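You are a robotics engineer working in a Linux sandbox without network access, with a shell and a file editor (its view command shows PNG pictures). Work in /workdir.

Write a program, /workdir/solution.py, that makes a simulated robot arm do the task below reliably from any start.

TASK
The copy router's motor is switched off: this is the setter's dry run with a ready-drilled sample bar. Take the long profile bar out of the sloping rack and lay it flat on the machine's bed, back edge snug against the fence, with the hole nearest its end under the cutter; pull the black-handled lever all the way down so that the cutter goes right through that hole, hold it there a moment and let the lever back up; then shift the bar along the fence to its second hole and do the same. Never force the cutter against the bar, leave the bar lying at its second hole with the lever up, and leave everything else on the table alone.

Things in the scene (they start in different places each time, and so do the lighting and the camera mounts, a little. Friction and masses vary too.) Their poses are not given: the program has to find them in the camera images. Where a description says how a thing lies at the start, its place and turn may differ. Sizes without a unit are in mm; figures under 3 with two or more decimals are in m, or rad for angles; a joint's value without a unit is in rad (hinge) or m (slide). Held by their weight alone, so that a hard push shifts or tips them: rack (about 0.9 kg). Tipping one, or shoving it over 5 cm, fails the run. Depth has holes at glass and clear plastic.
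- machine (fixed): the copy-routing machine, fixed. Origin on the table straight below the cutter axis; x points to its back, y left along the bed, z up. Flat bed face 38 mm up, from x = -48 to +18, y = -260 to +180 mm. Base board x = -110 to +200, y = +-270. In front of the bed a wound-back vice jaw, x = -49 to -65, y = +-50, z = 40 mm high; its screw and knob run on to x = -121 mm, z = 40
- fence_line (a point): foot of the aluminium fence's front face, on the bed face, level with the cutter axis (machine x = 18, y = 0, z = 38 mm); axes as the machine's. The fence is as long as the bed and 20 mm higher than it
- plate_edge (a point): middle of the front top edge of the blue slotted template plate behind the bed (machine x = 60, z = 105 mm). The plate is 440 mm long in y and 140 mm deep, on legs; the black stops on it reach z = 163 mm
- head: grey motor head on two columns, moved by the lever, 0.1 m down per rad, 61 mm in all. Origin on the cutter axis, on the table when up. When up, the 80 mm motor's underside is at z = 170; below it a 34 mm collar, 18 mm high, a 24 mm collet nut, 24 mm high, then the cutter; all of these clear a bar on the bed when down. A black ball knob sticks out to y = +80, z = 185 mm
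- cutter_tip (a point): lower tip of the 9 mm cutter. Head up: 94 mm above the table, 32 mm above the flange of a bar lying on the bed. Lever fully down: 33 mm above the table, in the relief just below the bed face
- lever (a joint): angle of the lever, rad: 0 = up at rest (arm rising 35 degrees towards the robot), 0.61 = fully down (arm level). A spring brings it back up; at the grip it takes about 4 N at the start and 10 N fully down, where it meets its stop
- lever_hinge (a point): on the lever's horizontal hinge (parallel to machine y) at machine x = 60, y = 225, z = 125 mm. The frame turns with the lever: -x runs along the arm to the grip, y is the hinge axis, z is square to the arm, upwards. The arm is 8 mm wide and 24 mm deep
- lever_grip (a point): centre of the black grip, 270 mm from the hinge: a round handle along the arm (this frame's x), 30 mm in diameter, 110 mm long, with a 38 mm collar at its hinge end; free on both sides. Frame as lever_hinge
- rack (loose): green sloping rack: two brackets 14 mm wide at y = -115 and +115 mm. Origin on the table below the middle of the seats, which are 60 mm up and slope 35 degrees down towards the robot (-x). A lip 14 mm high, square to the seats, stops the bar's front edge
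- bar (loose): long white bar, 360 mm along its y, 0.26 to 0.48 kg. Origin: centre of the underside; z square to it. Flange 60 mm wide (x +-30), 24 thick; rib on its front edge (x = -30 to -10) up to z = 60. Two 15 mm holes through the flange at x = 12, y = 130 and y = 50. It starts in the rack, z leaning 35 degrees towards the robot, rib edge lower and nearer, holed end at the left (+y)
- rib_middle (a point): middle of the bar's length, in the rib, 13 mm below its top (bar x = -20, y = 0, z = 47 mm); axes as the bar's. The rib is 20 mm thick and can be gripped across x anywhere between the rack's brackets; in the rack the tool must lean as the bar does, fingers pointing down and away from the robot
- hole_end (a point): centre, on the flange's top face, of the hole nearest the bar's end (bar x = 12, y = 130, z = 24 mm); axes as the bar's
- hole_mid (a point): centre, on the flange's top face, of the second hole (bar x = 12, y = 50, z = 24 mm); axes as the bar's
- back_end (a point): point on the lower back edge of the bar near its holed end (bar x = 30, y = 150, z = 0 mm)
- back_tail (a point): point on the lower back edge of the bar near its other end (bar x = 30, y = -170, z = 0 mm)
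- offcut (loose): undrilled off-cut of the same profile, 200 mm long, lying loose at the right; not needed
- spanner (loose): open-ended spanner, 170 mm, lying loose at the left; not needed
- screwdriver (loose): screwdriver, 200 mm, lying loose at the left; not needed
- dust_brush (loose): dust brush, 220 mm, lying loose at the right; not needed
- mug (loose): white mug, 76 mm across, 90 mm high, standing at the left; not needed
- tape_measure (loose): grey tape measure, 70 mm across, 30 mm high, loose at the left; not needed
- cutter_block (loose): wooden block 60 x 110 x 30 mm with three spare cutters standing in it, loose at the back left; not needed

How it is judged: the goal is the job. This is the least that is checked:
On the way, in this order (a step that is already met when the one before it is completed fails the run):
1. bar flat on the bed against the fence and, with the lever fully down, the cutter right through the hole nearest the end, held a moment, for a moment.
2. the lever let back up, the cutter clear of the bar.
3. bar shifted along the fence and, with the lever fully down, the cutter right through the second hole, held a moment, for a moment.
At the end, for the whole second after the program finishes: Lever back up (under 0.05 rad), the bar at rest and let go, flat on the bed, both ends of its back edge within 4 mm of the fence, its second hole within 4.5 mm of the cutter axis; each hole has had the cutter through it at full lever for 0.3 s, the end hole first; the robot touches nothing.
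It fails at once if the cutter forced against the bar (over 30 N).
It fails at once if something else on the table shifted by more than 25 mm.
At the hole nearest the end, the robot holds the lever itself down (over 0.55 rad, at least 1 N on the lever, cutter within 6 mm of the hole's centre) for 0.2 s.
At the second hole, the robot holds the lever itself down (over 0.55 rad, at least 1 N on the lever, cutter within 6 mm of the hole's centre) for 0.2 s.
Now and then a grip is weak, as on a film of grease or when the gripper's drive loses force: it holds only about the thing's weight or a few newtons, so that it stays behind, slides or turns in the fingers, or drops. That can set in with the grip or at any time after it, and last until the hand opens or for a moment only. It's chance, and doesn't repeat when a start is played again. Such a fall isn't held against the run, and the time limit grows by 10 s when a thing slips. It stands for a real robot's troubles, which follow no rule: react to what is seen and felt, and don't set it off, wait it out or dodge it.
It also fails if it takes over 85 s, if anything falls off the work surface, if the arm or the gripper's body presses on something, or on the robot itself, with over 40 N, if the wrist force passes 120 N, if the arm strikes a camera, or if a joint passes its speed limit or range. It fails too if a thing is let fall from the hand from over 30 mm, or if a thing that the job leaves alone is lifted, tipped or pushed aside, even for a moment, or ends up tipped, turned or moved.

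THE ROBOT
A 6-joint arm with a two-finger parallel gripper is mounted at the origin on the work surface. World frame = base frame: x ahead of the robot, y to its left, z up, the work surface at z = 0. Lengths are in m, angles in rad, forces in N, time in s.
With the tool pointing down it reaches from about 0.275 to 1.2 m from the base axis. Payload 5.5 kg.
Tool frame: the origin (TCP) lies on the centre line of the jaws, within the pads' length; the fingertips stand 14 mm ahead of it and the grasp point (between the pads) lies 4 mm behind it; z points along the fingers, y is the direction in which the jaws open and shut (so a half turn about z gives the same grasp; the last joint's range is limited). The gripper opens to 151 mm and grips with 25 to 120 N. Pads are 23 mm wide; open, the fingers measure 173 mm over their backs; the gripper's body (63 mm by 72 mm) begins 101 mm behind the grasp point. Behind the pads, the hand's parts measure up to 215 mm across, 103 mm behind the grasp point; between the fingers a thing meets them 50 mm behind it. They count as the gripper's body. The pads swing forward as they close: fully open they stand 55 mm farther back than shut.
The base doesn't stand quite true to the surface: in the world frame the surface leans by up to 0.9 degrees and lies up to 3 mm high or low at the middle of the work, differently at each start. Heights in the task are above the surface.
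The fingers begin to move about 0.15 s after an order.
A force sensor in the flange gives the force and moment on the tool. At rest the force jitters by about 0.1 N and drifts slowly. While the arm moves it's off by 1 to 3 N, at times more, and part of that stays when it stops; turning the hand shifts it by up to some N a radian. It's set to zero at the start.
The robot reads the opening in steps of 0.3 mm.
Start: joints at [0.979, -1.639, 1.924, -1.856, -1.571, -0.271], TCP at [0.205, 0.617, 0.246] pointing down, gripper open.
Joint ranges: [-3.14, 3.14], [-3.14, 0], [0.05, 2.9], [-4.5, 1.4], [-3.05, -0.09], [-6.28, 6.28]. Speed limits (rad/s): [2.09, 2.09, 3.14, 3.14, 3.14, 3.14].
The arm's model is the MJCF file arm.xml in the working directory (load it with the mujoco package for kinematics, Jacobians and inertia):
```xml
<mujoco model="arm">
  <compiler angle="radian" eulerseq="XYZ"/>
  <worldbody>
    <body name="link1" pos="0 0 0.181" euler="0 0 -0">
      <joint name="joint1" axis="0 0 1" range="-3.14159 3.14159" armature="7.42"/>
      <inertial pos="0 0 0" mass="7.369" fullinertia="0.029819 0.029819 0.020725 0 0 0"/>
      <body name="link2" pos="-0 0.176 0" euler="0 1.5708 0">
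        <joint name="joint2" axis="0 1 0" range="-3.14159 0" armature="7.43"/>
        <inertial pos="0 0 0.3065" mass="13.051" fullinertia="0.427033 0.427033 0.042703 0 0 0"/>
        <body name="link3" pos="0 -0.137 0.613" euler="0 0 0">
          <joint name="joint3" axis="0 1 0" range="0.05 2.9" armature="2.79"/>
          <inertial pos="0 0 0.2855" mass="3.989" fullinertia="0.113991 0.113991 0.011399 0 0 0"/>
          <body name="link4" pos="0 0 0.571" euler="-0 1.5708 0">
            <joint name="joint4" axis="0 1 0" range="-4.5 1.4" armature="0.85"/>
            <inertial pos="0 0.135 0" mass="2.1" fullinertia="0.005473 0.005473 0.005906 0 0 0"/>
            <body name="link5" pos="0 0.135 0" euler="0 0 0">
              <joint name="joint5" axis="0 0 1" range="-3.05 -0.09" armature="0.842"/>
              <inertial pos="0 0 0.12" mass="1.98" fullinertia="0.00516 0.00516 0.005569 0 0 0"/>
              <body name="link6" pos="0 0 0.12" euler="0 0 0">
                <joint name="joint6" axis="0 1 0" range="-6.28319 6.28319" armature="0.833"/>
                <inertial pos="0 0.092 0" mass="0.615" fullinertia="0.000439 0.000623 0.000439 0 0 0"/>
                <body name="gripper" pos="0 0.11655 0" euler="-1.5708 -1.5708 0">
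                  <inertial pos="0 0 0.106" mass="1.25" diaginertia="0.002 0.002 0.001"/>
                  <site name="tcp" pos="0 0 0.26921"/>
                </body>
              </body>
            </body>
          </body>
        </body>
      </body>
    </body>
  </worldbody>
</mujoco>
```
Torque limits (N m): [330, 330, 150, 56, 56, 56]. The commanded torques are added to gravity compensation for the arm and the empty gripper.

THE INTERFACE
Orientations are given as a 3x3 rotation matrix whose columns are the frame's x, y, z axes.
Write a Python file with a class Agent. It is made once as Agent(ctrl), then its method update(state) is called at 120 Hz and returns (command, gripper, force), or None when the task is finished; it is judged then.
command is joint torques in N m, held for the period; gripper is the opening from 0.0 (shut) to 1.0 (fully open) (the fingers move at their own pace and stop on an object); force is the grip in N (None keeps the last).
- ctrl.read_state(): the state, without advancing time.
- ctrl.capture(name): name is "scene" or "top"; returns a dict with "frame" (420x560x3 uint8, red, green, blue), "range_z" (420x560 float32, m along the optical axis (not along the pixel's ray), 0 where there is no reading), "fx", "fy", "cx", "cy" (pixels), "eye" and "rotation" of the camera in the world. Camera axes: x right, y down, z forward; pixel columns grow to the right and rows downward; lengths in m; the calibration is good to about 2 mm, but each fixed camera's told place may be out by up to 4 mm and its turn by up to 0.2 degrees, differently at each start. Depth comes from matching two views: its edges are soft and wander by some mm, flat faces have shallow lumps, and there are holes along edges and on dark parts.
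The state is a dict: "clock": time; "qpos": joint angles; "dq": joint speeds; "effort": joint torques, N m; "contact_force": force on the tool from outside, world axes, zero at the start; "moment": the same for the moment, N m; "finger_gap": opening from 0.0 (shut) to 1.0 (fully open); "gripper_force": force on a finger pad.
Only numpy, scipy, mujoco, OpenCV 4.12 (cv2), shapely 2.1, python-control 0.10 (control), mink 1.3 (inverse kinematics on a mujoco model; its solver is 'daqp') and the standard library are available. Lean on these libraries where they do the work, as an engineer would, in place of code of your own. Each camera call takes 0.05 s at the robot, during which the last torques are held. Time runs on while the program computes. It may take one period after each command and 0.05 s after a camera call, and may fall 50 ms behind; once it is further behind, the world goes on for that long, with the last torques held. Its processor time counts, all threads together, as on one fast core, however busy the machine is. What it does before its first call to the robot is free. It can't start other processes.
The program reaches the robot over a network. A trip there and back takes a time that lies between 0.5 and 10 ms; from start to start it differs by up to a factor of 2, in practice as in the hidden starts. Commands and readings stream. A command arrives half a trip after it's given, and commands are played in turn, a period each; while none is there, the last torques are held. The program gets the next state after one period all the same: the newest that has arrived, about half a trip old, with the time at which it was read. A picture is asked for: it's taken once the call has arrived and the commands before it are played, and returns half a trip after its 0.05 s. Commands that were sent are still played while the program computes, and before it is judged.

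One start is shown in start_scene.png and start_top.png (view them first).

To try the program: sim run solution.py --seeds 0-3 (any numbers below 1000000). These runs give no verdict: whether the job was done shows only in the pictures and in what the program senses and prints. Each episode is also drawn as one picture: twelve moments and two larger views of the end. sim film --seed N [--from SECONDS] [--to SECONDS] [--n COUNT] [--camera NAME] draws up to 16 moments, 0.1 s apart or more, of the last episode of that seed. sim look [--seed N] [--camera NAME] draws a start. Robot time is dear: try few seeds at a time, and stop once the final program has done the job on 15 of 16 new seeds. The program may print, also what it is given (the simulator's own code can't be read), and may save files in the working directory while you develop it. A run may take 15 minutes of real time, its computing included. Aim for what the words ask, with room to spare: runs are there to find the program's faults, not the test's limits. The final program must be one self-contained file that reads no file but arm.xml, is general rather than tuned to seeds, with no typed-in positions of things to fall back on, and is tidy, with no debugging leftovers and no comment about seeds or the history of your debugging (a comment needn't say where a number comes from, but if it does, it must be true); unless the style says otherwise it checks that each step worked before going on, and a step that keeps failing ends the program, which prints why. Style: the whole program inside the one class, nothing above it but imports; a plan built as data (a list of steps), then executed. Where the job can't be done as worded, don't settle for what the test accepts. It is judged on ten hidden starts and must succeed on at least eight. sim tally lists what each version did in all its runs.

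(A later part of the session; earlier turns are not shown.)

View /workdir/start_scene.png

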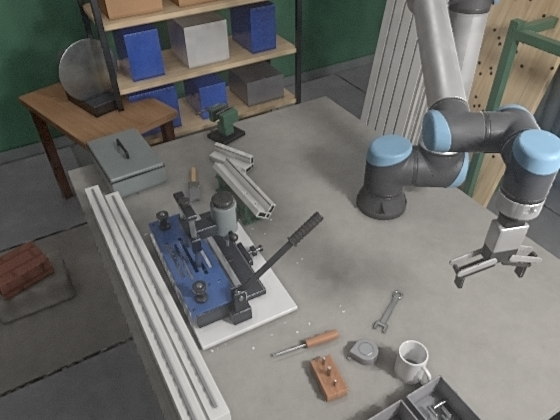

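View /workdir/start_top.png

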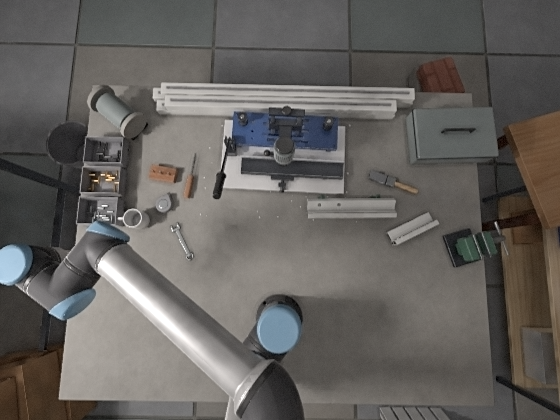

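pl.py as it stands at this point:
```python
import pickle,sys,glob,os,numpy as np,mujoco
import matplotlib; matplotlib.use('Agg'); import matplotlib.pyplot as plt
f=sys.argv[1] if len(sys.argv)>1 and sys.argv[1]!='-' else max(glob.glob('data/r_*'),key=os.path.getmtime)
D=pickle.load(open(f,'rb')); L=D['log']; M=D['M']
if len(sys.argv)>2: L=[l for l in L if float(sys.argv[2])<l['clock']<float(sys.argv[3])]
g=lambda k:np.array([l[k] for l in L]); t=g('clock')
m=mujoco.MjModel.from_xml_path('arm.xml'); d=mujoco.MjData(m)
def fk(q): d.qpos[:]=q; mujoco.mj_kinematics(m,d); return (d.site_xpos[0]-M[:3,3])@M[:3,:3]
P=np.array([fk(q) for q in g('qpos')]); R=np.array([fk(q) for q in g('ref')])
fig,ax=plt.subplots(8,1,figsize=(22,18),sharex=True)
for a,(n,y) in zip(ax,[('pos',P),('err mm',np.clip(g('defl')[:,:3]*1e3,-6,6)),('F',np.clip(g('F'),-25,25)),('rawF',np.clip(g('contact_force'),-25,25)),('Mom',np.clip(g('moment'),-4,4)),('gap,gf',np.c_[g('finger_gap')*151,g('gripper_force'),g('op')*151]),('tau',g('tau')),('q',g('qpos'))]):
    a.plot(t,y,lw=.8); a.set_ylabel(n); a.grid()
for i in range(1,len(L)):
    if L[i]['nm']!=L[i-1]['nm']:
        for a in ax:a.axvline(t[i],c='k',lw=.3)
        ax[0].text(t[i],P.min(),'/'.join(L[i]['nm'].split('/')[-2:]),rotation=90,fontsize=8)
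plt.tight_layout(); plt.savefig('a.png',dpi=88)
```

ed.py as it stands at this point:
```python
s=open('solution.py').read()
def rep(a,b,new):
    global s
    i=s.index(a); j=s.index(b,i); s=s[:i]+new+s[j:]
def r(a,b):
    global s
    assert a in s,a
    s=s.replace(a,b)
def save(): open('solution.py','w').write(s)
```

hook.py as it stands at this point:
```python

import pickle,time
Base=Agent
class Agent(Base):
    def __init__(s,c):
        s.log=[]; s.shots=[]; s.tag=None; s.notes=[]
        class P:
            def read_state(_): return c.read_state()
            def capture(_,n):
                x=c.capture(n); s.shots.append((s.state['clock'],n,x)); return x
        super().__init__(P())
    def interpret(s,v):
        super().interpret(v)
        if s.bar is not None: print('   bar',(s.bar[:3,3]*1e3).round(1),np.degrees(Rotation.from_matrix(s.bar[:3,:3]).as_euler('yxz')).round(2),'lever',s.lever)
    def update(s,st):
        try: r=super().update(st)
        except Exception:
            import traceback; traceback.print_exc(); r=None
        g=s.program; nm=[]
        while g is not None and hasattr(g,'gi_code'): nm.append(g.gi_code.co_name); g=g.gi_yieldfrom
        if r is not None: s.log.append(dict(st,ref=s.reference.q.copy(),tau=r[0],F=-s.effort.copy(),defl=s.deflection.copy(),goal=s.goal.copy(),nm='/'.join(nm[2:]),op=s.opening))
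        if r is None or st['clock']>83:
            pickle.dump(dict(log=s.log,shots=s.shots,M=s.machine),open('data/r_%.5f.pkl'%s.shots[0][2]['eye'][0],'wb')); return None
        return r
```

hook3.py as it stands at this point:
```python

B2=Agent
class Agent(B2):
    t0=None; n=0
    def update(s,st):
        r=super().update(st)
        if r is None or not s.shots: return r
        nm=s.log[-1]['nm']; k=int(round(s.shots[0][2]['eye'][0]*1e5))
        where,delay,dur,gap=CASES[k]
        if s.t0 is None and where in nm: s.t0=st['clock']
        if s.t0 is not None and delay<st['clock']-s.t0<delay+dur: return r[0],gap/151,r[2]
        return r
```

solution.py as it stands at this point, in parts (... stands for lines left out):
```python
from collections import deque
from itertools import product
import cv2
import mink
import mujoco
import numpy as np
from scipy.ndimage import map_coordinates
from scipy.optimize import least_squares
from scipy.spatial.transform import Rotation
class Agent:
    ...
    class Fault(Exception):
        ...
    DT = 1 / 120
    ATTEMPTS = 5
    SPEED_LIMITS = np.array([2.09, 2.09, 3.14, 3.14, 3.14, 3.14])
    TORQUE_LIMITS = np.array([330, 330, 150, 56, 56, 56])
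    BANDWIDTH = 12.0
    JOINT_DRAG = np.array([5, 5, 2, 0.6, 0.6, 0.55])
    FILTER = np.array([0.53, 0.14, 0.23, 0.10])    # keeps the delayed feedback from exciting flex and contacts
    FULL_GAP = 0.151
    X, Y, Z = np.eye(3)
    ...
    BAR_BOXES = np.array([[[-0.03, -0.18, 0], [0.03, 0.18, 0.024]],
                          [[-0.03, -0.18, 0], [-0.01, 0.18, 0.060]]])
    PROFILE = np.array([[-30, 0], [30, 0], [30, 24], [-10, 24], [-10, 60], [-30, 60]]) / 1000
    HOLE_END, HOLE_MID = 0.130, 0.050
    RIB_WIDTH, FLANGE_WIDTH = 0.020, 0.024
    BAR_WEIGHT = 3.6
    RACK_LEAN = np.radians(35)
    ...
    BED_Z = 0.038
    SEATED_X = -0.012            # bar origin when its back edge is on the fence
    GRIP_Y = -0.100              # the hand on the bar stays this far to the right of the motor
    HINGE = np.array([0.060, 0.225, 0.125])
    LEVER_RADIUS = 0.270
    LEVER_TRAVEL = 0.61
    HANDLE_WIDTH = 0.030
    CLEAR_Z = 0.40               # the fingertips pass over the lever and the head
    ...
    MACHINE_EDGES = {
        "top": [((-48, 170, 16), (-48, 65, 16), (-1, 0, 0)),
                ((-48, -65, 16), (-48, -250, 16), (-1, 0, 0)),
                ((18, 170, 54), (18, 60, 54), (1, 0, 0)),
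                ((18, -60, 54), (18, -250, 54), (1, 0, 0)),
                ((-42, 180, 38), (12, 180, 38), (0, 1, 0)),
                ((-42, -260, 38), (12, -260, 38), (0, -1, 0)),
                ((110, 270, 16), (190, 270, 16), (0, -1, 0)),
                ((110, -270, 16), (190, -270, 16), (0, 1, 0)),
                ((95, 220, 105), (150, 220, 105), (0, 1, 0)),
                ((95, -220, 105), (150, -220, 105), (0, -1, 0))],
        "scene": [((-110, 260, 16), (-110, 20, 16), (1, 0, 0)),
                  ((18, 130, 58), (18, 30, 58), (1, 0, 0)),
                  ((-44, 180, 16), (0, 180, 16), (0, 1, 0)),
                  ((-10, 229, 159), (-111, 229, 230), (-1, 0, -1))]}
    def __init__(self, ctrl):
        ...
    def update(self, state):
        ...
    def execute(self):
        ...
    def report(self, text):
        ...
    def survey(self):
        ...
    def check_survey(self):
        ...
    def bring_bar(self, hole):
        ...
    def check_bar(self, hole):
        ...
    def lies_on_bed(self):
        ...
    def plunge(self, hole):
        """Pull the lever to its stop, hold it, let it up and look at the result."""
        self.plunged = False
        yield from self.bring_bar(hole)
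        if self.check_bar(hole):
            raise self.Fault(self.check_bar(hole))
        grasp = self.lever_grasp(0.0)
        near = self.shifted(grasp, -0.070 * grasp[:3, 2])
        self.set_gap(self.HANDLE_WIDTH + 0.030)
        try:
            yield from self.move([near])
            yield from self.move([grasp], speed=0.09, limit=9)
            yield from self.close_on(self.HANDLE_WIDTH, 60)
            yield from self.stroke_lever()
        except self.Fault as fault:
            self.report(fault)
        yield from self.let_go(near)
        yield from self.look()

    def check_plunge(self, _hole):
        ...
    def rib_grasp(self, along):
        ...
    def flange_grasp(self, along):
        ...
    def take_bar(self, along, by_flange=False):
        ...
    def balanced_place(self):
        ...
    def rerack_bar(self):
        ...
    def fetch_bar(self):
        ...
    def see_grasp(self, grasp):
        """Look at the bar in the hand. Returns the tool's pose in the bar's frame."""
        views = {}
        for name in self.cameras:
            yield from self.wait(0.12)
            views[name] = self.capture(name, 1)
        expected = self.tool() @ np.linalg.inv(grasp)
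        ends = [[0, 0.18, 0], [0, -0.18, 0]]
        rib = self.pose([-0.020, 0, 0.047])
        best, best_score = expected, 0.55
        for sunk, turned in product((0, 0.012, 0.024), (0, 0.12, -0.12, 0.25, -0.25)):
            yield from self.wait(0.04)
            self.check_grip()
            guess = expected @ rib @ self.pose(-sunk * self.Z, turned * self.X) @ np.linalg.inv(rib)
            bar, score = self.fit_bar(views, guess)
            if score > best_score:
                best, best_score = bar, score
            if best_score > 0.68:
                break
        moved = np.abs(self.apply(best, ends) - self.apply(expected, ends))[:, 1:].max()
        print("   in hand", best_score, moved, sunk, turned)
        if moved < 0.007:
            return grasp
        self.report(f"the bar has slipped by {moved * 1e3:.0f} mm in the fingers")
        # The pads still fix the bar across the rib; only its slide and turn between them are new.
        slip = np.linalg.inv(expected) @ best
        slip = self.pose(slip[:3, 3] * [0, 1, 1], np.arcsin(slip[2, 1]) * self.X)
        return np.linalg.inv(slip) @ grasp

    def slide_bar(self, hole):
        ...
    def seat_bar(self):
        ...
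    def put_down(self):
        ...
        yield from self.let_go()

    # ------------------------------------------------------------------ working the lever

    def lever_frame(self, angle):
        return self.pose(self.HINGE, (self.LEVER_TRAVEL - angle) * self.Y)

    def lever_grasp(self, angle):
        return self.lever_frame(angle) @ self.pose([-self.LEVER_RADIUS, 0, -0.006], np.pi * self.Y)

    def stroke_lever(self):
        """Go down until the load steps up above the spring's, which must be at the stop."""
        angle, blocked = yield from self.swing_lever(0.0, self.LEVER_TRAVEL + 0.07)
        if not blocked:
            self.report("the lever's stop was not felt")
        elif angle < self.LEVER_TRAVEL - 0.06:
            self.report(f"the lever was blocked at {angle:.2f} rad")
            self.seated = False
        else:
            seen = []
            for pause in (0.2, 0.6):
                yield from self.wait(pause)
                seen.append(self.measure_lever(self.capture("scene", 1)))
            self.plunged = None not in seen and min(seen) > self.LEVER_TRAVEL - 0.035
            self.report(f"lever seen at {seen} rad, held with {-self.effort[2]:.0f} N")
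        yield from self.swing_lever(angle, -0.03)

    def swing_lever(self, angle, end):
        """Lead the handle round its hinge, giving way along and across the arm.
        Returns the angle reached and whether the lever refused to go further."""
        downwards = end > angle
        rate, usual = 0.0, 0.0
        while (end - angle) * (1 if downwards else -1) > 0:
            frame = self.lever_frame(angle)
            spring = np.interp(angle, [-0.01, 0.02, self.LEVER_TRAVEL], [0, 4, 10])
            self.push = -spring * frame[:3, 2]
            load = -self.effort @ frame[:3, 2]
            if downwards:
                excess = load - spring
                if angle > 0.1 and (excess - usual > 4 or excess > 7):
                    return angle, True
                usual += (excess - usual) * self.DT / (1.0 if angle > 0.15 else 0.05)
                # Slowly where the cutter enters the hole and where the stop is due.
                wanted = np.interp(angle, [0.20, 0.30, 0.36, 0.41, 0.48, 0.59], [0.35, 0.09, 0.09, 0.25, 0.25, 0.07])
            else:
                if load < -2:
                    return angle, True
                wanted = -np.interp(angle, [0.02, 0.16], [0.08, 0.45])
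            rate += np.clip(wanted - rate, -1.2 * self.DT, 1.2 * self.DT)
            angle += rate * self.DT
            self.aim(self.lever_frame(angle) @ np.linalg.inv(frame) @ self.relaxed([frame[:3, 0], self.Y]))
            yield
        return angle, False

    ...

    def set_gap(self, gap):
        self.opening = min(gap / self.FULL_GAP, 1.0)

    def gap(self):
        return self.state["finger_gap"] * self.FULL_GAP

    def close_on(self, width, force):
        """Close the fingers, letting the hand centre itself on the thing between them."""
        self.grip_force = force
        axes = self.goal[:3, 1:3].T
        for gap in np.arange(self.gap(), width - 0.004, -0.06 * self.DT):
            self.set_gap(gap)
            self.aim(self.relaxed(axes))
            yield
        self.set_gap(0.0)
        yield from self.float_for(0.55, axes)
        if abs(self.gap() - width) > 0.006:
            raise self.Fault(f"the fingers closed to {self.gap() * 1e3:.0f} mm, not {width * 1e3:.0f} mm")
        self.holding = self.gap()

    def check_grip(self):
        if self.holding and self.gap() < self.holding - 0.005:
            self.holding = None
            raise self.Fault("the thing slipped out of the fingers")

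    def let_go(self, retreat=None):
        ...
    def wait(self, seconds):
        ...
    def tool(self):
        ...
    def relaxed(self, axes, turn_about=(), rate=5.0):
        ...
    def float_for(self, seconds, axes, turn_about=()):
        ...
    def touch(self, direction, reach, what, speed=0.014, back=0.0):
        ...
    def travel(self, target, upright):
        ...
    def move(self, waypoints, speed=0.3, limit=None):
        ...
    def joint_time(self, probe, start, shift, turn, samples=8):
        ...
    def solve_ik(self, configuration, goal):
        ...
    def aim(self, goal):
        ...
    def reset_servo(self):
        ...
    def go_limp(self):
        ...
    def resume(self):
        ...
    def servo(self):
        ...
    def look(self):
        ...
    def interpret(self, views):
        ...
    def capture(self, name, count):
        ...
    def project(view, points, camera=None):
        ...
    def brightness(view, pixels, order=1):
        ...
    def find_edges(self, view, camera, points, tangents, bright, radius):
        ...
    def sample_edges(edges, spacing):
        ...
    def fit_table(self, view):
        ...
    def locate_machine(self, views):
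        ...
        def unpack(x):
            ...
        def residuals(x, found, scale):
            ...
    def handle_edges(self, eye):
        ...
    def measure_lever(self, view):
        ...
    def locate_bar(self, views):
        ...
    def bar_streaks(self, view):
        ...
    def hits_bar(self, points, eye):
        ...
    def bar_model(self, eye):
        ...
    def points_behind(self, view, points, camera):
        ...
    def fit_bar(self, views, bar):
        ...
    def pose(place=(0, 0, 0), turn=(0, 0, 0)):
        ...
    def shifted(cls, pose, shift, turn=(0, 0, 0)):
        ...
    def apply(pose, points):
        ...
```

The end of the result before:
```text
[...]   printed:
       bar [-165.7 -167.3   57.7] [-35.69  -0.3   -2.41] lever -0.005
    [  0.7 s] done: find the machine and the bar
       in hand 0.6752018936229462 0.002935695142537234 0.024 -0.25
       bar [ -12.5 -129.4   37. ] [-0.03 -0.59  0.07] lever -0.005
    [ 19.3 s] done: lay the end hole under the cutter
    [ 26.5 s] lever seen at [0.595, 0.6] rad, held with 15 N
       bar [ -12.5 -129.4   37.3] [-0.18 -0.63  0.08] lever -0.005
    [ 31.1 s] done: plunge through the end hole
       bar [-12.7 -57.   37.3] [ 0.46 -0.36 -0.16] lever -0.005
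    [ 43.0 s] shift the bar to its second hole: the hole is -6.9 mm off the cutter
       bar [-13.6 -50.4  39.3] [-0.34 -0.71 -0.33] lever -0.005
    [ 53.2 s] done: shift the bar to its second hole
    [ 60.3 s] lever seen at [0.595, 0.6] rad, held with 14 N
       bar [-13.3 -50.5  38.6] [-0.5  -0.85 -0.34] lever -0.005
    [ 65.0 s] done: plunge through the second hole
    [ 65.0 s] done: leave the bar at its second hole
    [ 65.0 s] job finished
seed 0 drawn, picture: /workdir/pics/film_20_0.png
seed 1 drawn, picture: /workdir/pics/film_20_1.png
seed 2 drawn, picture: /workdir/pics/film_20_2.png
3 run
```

```bash
cd /workdir; sim film --seed 1 --from 22.2 --to 23.04 --n 9 --camera scene; sim look --help | head -3; sim look --seed 1 --camera foo
```

View /workdir/pics/film_20_1.png

View /workdir/pics/film_20_0.png

```text
picture: /workdir/pics/part_0_1.png
usage: sim look [-h] [--seed SEED] [--camera CAMERA]

options:
refused: cameras: scene, top
```

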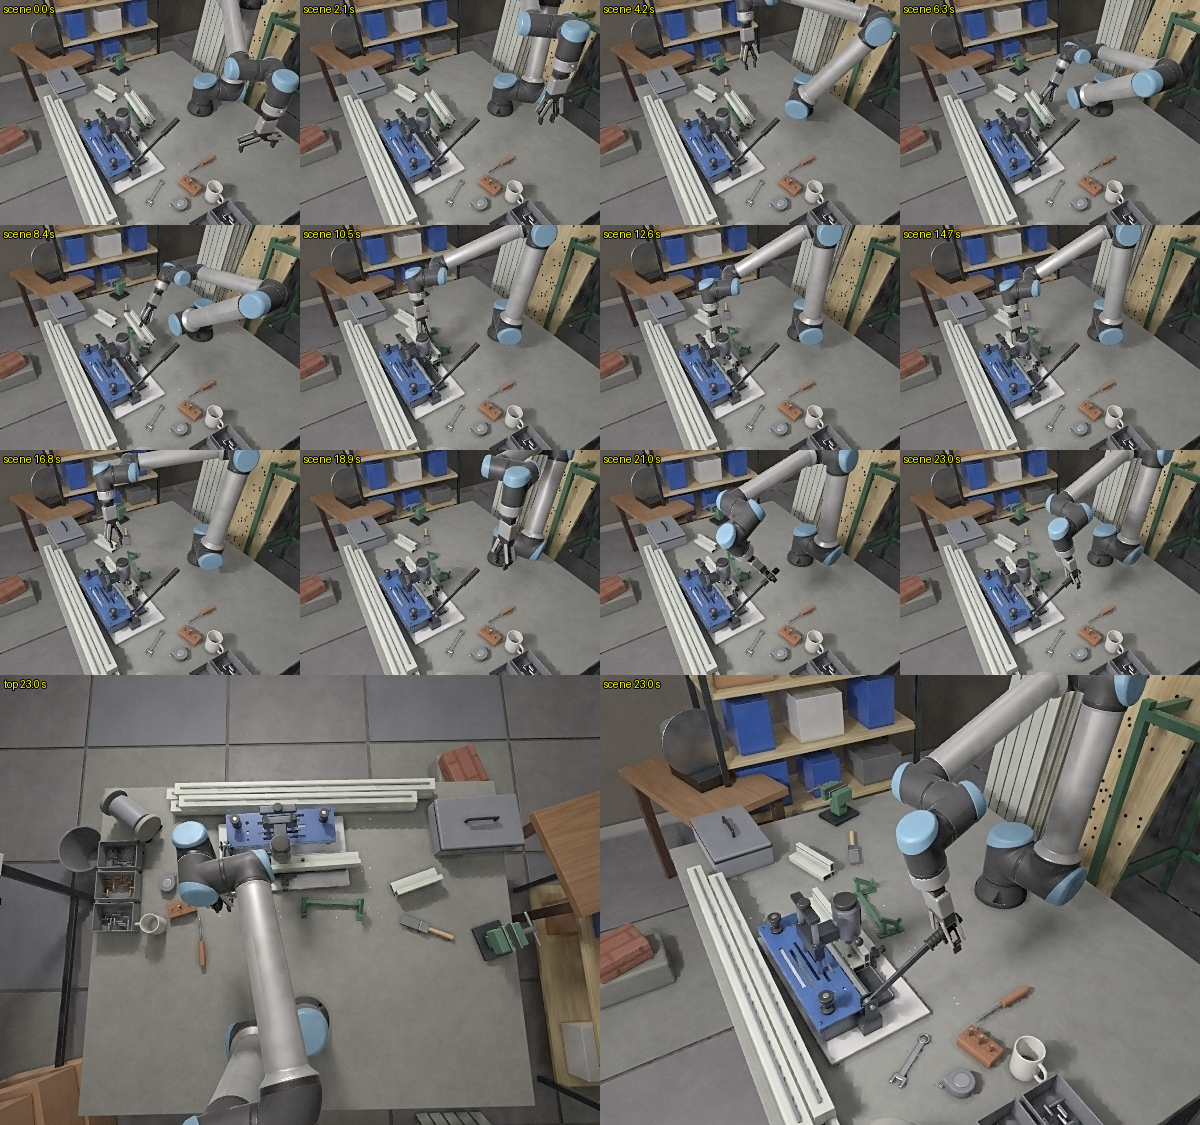

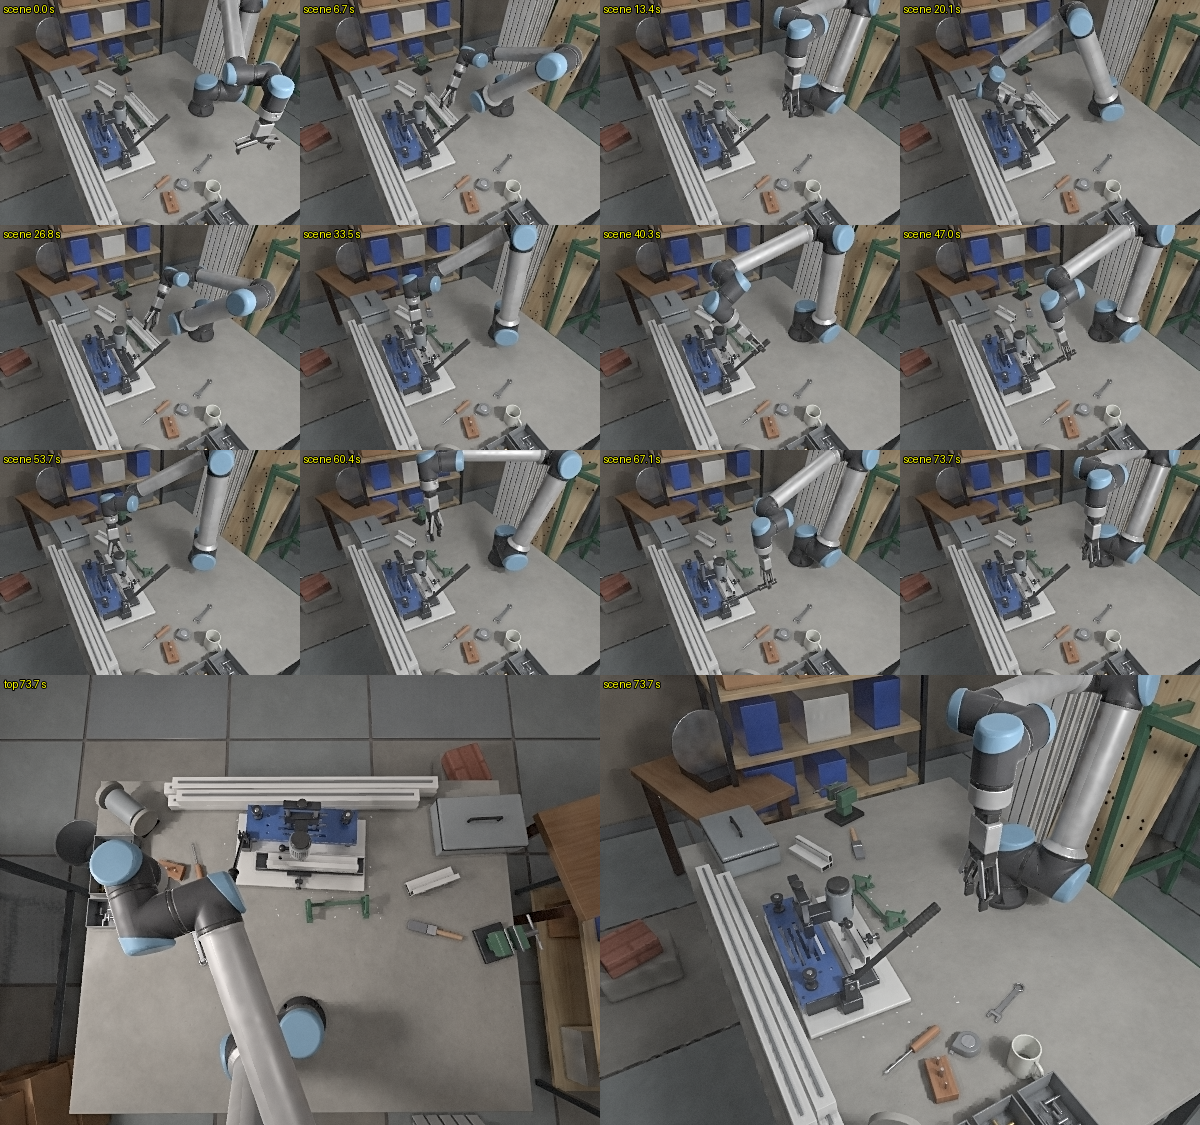

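```bash
cd /workdir; python - <<'E'
import pickle,numpy as np
L=pickle.load(open('data/r_0.21775.pkl','rb'))['log']
for l in [l for l in L if 20<l['clock']<21.9][::4]: print(round(l['clock'],2),l['nm'][-20:],round(l['op']*151,1),round(l['finger_gap']*151,1),round(l['gripper_force'],1))
E
python pl.py data/r_0.21775.pkl 33.5 40.5
```

View /workdir/a.png

```text
20.01 move 60.0 60.1 0.0
20.04 move 60.0 60.1 0.0
20.07 move 60.0 60.1 0.0
20.11 move/wait 60.0 60.1 0.0
20.14 move/wait 60.0 60.1 0.0
20.18 move/wait 60.0 60.1 0.0
20.21 move 60.0 60.1 0.0
20.24 move 60.0 60.1 0.0
20.27 move 60.0 60.1 0.0
20.31 move 60.0 60.1 0.0
20.34 move 60.0 60.1 0.0
20.38 move 60.0 60.1 0.0
20.41 move 60.0 60.1 0.0
20.44 move 60.0 60.1 0.0
20.48 move 60.0 60.1 0.0
20.51 move 60.0 60.1 0.0
20.54 move 60.0 60.1 0.0
20.57 move 60.0 60.1 0.0
20.61 move 60.0 60.1 0.0
20.64 move 60.0 60.1 0.0
20.68 move 60.0 60.1 0.0
20.71 move 60.0 60.1 0.0
20.74 move 60.0 60.1 0.0
20.77 move 60.0 60.1 0.0
20.81 move 60.0 60.1 0.0
20.84 move 60.0 60.1 0.0
20.88 move 60.0 60.1 0.0
20.91 move 60.0 60.1 0.0
20.94 move 60.0 60.1 0.0
20.98 move 60.0 60.1 0.0
21.01 close_on 59.1 60.1 0.0
21.04 close_on 57.1 60.1 0.0
21.07 close_on 55.1 60.1 0.0
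21.11 close_on 53.1 60.1 0.0
21.14 close_on 51.1 60.1 0.0
21.18 close_on 49.1 59.6 0.0
21.21 close_on 47.1 57.6 0.0
21.24 close_on 45.1 55.7 0.0
21.27 close_on 43.1 53.7 0.0
21.31 close_on 41.1 51.8 0.0
21.34 close_on 39.1 49.8 0.0
21.38 close_on 37.1 47.9 0.0
21.41 close_on 35.1 45.7 0.0
21.44 close_on 33.1 43.7 0.0
21.48 close_on 31.1 41.8 0.0
21.51 close_on 29.1 39.8 0.0
21.54 close_on 27.1 37.9 0.0
21.57 close_on/float_for 0.0 35.9 1.8
21.61 close_on/float_for 0.0 34.0 3.1
21.64 close_on/float_for 0.0 31.7 0.0
21.68 close_on/float_for 0.0 29.8 3.6
21.71 close_on/float_for 0.0 28.4 31.0
21.74 close_on/float_for 0.0 27.0 61.5
21.77 close_on/float_for 0.0 27.0 60.9
21.81 close_on/float_for 0.0 27.0 62.0
21.84 close_on/float_for 0.0 27.0 61.6
21.88 close_on/float_for 0.0 27.0 61.4
```

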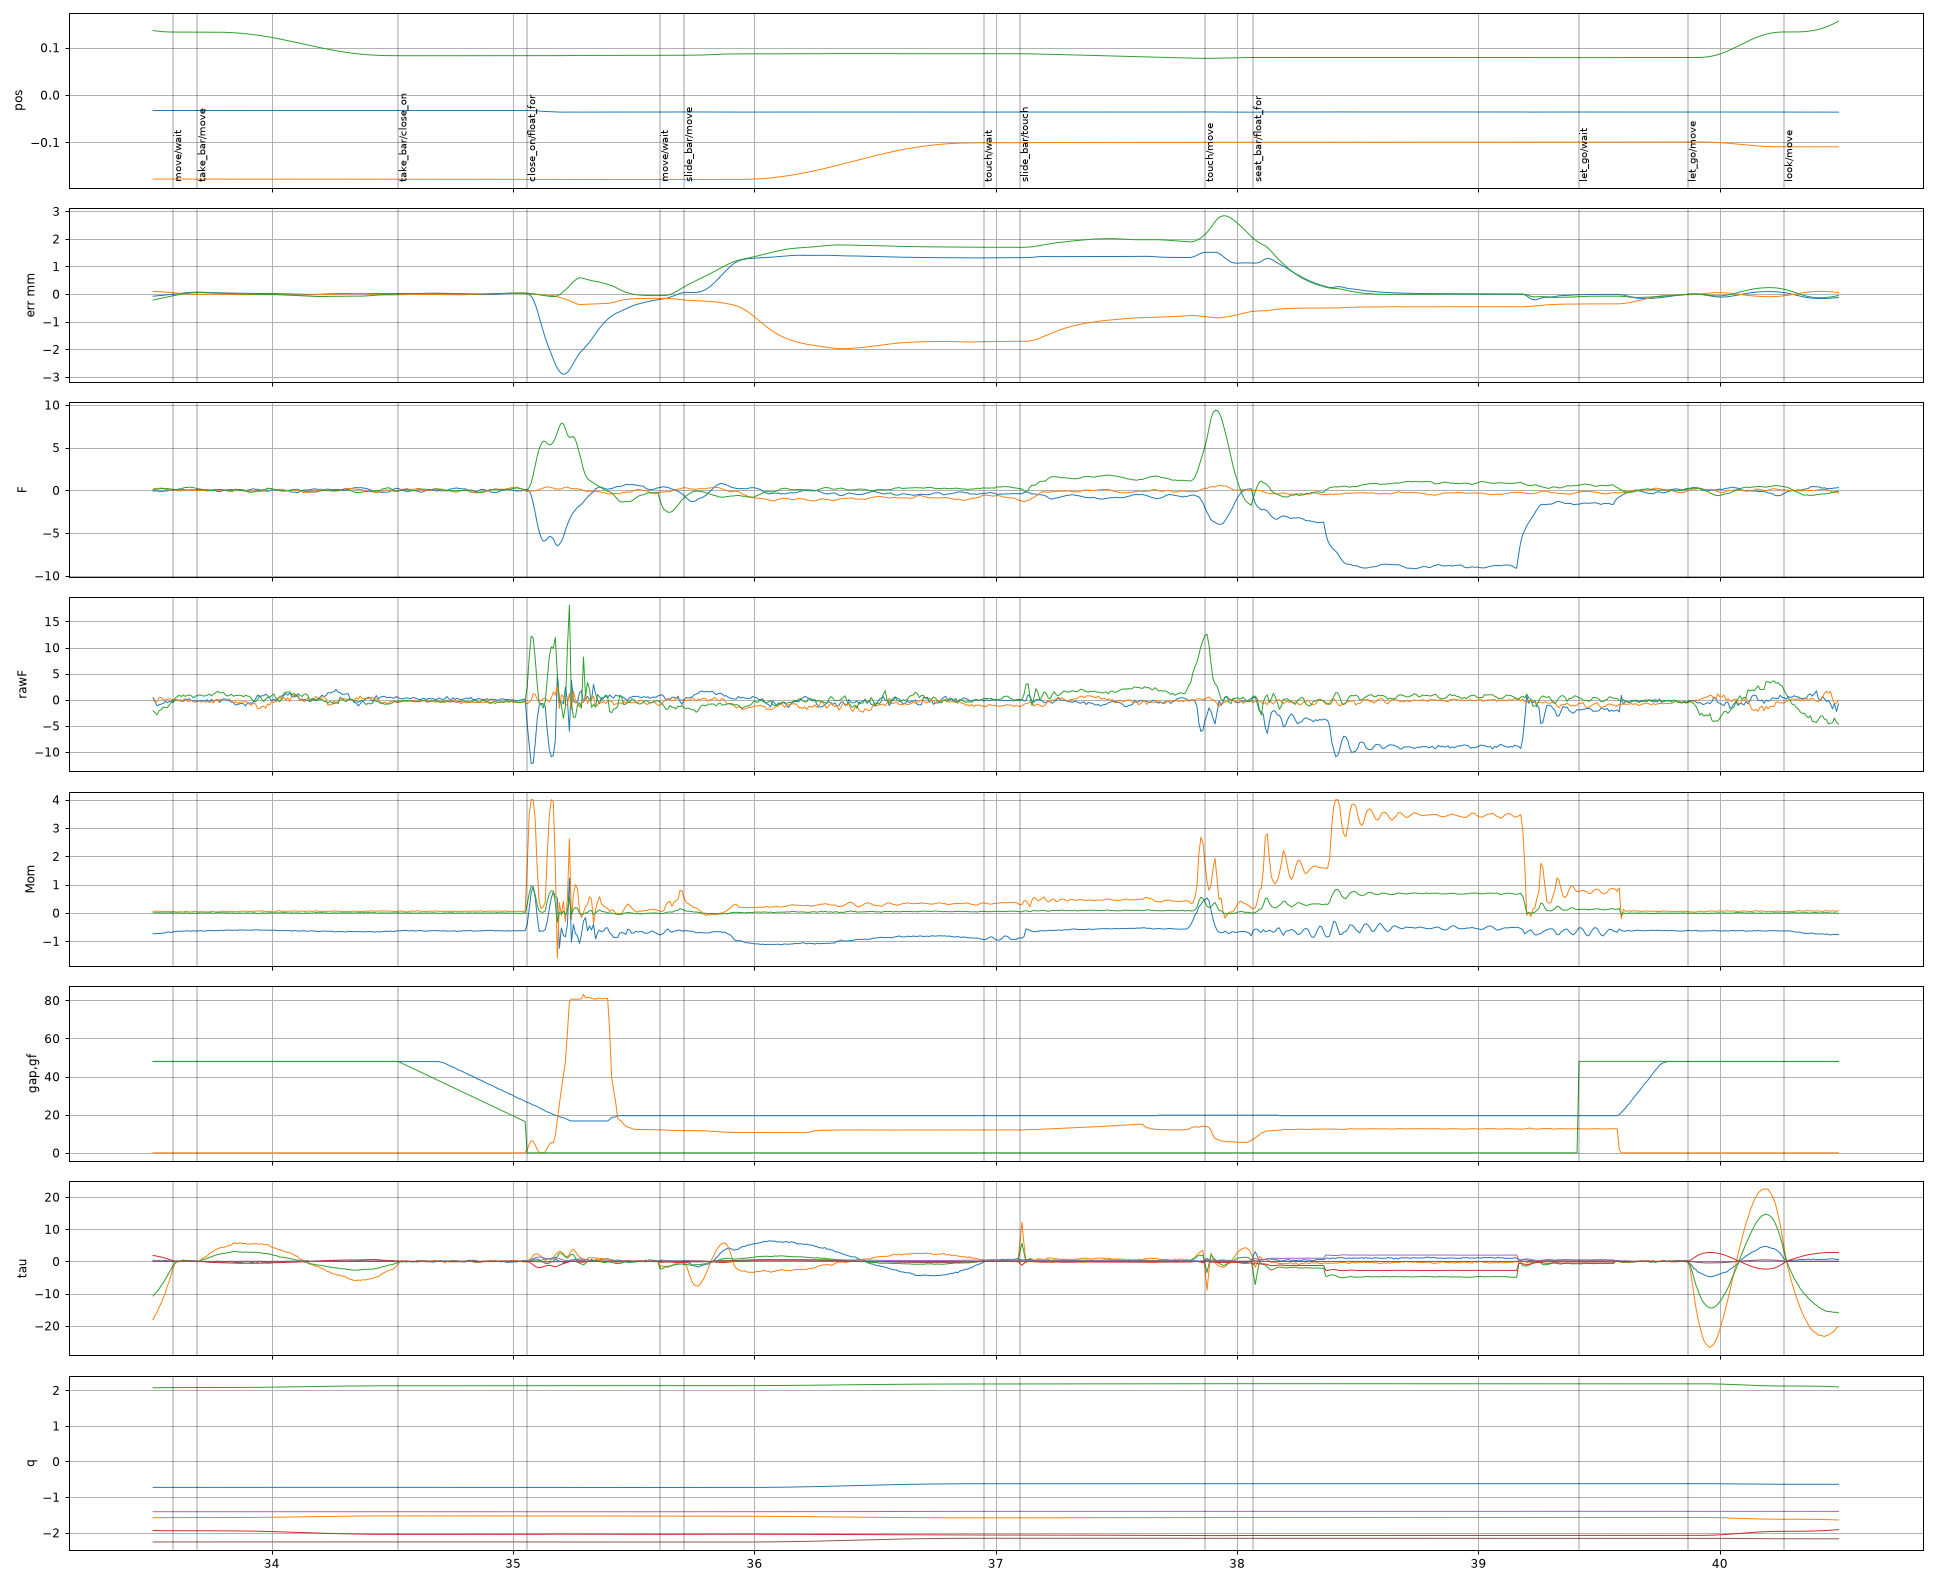

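```bash
cd /workdir; python - <<'E'
from ed import *
rep("    def close_on","    def check_grip",'''    def close_on(self, width, force, least_gap=0.0):
        """Close the fingers, letting the hand centre itself on the thing between them.
        A grip that feels weak is taken again."""
        self.grip_force = force
        axes = self.goal[:3, 1:3].T
        for attempt in range(3):
            if attempt:
                self.report("the grip is weak, taking it again")
                self.set_gap(width + 0.020)
                yield from self.wait(0.45)
            for gap in np.arange(self.gap(), width - 0.002, -0.06 * self.DT):
                self.set_gap(gap)
                self.aim(self.relaxed(axes))
                yield
            self.set_gap(least_gap)
            yield from self.float_for(0.55, axes)
            if abs(self.gap() - width) > 0.006:
                raise self.Fault(f"the fingers closed to {self.gap() * 1e3:.0f} mm, not {width * 1e3:.0f} mm")
            if not self.grip_is_weak():
                self.holding = self.gap()
                return
        raise self.Fault("the fingers get no firm grip")

    def grip_is_weak(self):
        return self.state["gripper_force"] < 0.5 * self.grip_force

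''')
r("""            yield from self.close_on(self.HANDLE_WIDTH, 60)
""","""            # Should the handle slide off the pads, the fingers must not close on and pinch it in their linkage.
            yield from self.close_on(self.HANDLE_WIDTH, 40, least_gap=self.HANDLE_WIDTH - 0.0025)
""")
r("""        if not blocked:
            self.report("the lever's stop was not felt")""","""        if not blocked:
            self.report("the handle slipped in the fingers")""")
r("""            if downwards:
                excess""","""            if downwards:
                if self.grip_is_weak():
                    break
                excess""")
r("""        yield from self.swing_lever(angle, -0.03)""","""        yield from self.swing_lever(angle, -0.03)""")
r("""                if self.grip_is_weak():
                    break
""","""                if self.grip_is_weak():
                    end, downwards = angle, True
                    break
""") if 0 else None
save()
E
python - <<'E'
s=open('/workdir/hook.py').read()
s=s.replace("s.shots.append((s.state['clock'],n,x))","s.shots.append((s.state['clock'],n,dict(x,range_z=x['range_z'].astype('f2') if len(s.shots)>5 else x['range_z'])))").replace("shots=s.shots,","shots=s.shots[:24],")
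open('/workdir/hook.py','w').write(s)
s=open('/workdir/hook3.py').read()
s=s.replace("        if s.t0 is not None and delay<","        if s.t0 is not None and delay-.05<st['clock']-s.t0<delay+1.0 and len(s.log)%5==0: print(round(st['clock'],2),round(s.gap()*1e3,1),round(st['gripper_force']),st['contact_force'].round(1),s.effort.round(1))\n        if s.t0 is not None and delay<")
open('/workdir/hook3.py','w').write(s)
E
(cat solution.py hook.py hook3.py; echo "CASES={23062:('swing_lever',2.9,.3,31)}") > dev.py; sim run dev.py --seeds 1
```

```text
seed 1: stopped at 24.82 s: the arm or the gripper's body pressed on something with over 40 N (gripper body on lever_c2) (24.82 s, 0.09 s of it while the program computed)
  peaks (forces smoothed over 0.04 s; joint_speed as a share of its limit): {'wrist_N': 10.41, 'joint_speed': 0.65}
  printed:
       bar [-204.2 -210.4   58.5] [-35.55   0.12  -6.59] lever -0.01
    [  0.8 s] done: find the machine and the bar
       in hand 0.6869184275652008 0.003087444939980838 0 0
       bar [ -11.3 -129.8   37.5] [-0.23  0.18  0.21] lever -0.005
    [ 18.9 s] done: lay the end hole under the cutter
    24.46 28.4 34 [1.3 6.5 8.3] [-1.  -1.3 -8.1]
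    24.5 28.4 34 [2.1 7.  7.9] [-0.8 -1.  -8.2]
    24.54 28.4 34 [1.3 6.5 7.7] [-0.7 -1.2 -8.3]
    24.58 28.4 34 [1.3 7.2 7.8] [-0.7 -1.  -8.4]
    24.62 28.4 34 [1.1 7.4 7.7] [-0.7 -0.9 -8.4]
    24.67 28.4 34 [0.8 7.6 8.4] [-0.9 -1.2 -8.4]
    [ 24.7 s] the handle slipped in the fingers
    24.71 30.6 0 [0.8 7.5 0.2] [-0.9 -1.2 -7.9]
    24.75 30.9 0 [-0.6  6.5 -2. ] [-0.3 -0.5 -3. ]
    24.79 30.9 0 [-1.2  6.3 -2.6] [-0.   0.1  0.7]
seed 1 drawn, picture: /workdir/pics/film_21_1.png
1 run
```

```bash
cd /workdir; python - <<'E'
from ed import *
r("    CLEAR_Z =","    HAND_ROLL = np.radians(55)   # of the hand about the handle, to the left of straight above\n    CLEAR_Z =")
rep("    def lever_grasp","    def stroke_lever",'''    def lever_grasp(self):
        """Tool pose on the raised handle. The hand is rolled so that one pad lies over the handle:
        the spring then bears on that pad instead of driving the handle into the palm."""
        handle = self.lever_frame(0.0) @ self.pose(-self.LEVER_RADIUS * self.X, -self.HAND_ROLL * self.X)
        return handle @ self.pose(-0.004 * self.Z, np.pi * self.Y)

''')
r("self.lever_grasp(0.0)","self.lever_grasp()")
r("""                if self.grip_is_weak():
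                    break
""","""                if abs(self.gap() - self.holding) > 0.005 or self.state["gripper_force"] < 1:
                    break
""")
r("self.push = -spring * frame[:3, 2]","self.push = spring * (0.8 * self.Y / np.tan(self.HAND_ROLL) - frame[:3, 2])    # nearly square to the pad")
r("self.relaxed([frame[:3, 0], self.Y])","self.relaxed([frame[:3, 0]])")
r("giving way along and across the arm.","giving way along the arm.")
r("""            if not self.grip_is_weak():""","""            if self.state["gripper_force"] > 0.5 * force:""")
rep("    def grip_is_weak","    def check_grip","")
r("if best_score > 0.68:","if best_score > 0.65:")
save()
E
(cat solution.py hook.py hook3.py; echo "CASES={23062:('swing_lever',2.9,2.3,31)}") > dev.py; sim run dev.py --seeds 1; python pl.py - 17 48
```

View /workdir/a.png

```text
seed 1: ran (67.93 s, 0.47 s of it while the program computed)
  peaks (forces smoothed over 0.04 s; joint_speed as a share of its limit): {'wrist_N': 16.55, 'joint_speed': 0.65}
  printed:
       bar [-204.2 -210.4   58.5] [-35.55   0.12  -6.59] lever -0.01
    [  0.8 s] done: find the machine and the bar
       in hand 0.6869184275652008 0.003087444939980838 0 0
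       bar [ -11.3 -129.8   37.5] [-0.23  0.18  0.21] lever -0.005
    [ 18.9 s] done: lay the end hole under the cutter
    24.83 28.4 30 [1.1 1.2 4.3] [-0.7  5.7 -8.4]
    24.88 28.4 30 [0.9 0.7 5.3] [-0.6  5.5 -8.3]
    24.92 28.4 30 [0.9 1.6 4.5] [-0.8  5.8 -8.2]
    24.96 28.4 30 [1.5 1.7 4. ] [-0.7  5.7 -8.2]
    25.0 28.4 30 [1.9 0.5 4.9] [-0.7  5.6 -8.3]
    25.04 29.8 6 [ 2.1 -2.9  4.7] [-0.6  6.  -8.4]
    25.08 30.9 5 [0.2 3.5 5.4] [-1.   5.6 -8. ]
    25.12 30.9 6 [ 3.7 -2.3  5.1] [-0.4  5.5 -8.4]
    25.17 30.9 4 [0.1 3.9 6.1] [-0.9  6.9 -8.3]
    25.21 30.9 6 [ 1.1 -1.9  6.1] [-0.7  5.7 -8.4]
    25.25 30.9 5 [1.6 2.7 5.2] [-0.6  6.8 -8.3]
    25.29 30.9 5 [0.5 0.2 6.1] [-0.5  6.2 -8.4]
    25.33 30.9 5 [1.6 0.3 5. ] [-0.7  6.4 -8.4]
    25.38 30.9 5 [0.5 1.8 4.6] [-0.7  6.5 -8.5]
    25.42 30.9 6 [-0.2 -0.7  6. ] [-0.5  6.3 -8.5]
    25.46 30.9 5 [1.4 1.2 5.1] [-0.4  6.4 -8.5]
    25.5 30.9 6 [ 0.6 -0.1  4.8] [-0.4  6.1 -8.6]
    25.54 30.9 7 [0.4 1.6 8.7] [-0.6  6.4 -8.6]
    25.58 31.2 8 [-2.6  4.1 15. ] [  0.4   5.2 -11.8]
    25.62 31.2 7 [-0.8  1.7 10.3] [  2.1   3.4 -16.8]
    25.67 30.9 5 [2.4 1.2 5.4] [  2.4   3.9 -16.2]
    25.71 31.2 7 [-0.8  1.7  9.1] [  0.4   4.9 -12. ]
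    25.75 31.2 7 [ 0.4  3.2 10.7] [  0.4   5.1 -11.6]
    25.79 31.2 6 [0.7 1.5 8. ] [  1.1   4.8 -13.3]
    [ 26.5 s] lever seen at [0.595, 0.595] rad, held with 12 N
       bar [ -11.3 -129.9   37.3] [-0.28  0.1   0.19] lever -0.005
    [ 31.5 s] done: plunge through the end hole
    [ 35.8 s] the grip is weak, taking it again
       bar [-11.3 -51.2  37.2] [-0.09  0.48  0.15] lever -0.005
    [ 43.9 s] shift the bar to its second hole: the hole is -1.4 mm off the cutter
       bar [-11.3 -50.6  37.4] [-0.17  0.62  0.21] lever -0.01
    [ 53.7 s] done: shift the bar to its second hole
    [ 61.2 s] lever seen at [0.595, 0.595] rad, held with 12 N
       bar [-11.1 -50.7  36.8] [-0.15  0.38  0.14] lever -0.005
    [ 66.2 s] done: plunge through the second hole
    [ 66.2 s] done: leave the bar at its second hole
    [ 66.2 s] job finished
seed 1 drawn, picture: /workdir/pics/film_22_1.png
1 run
```

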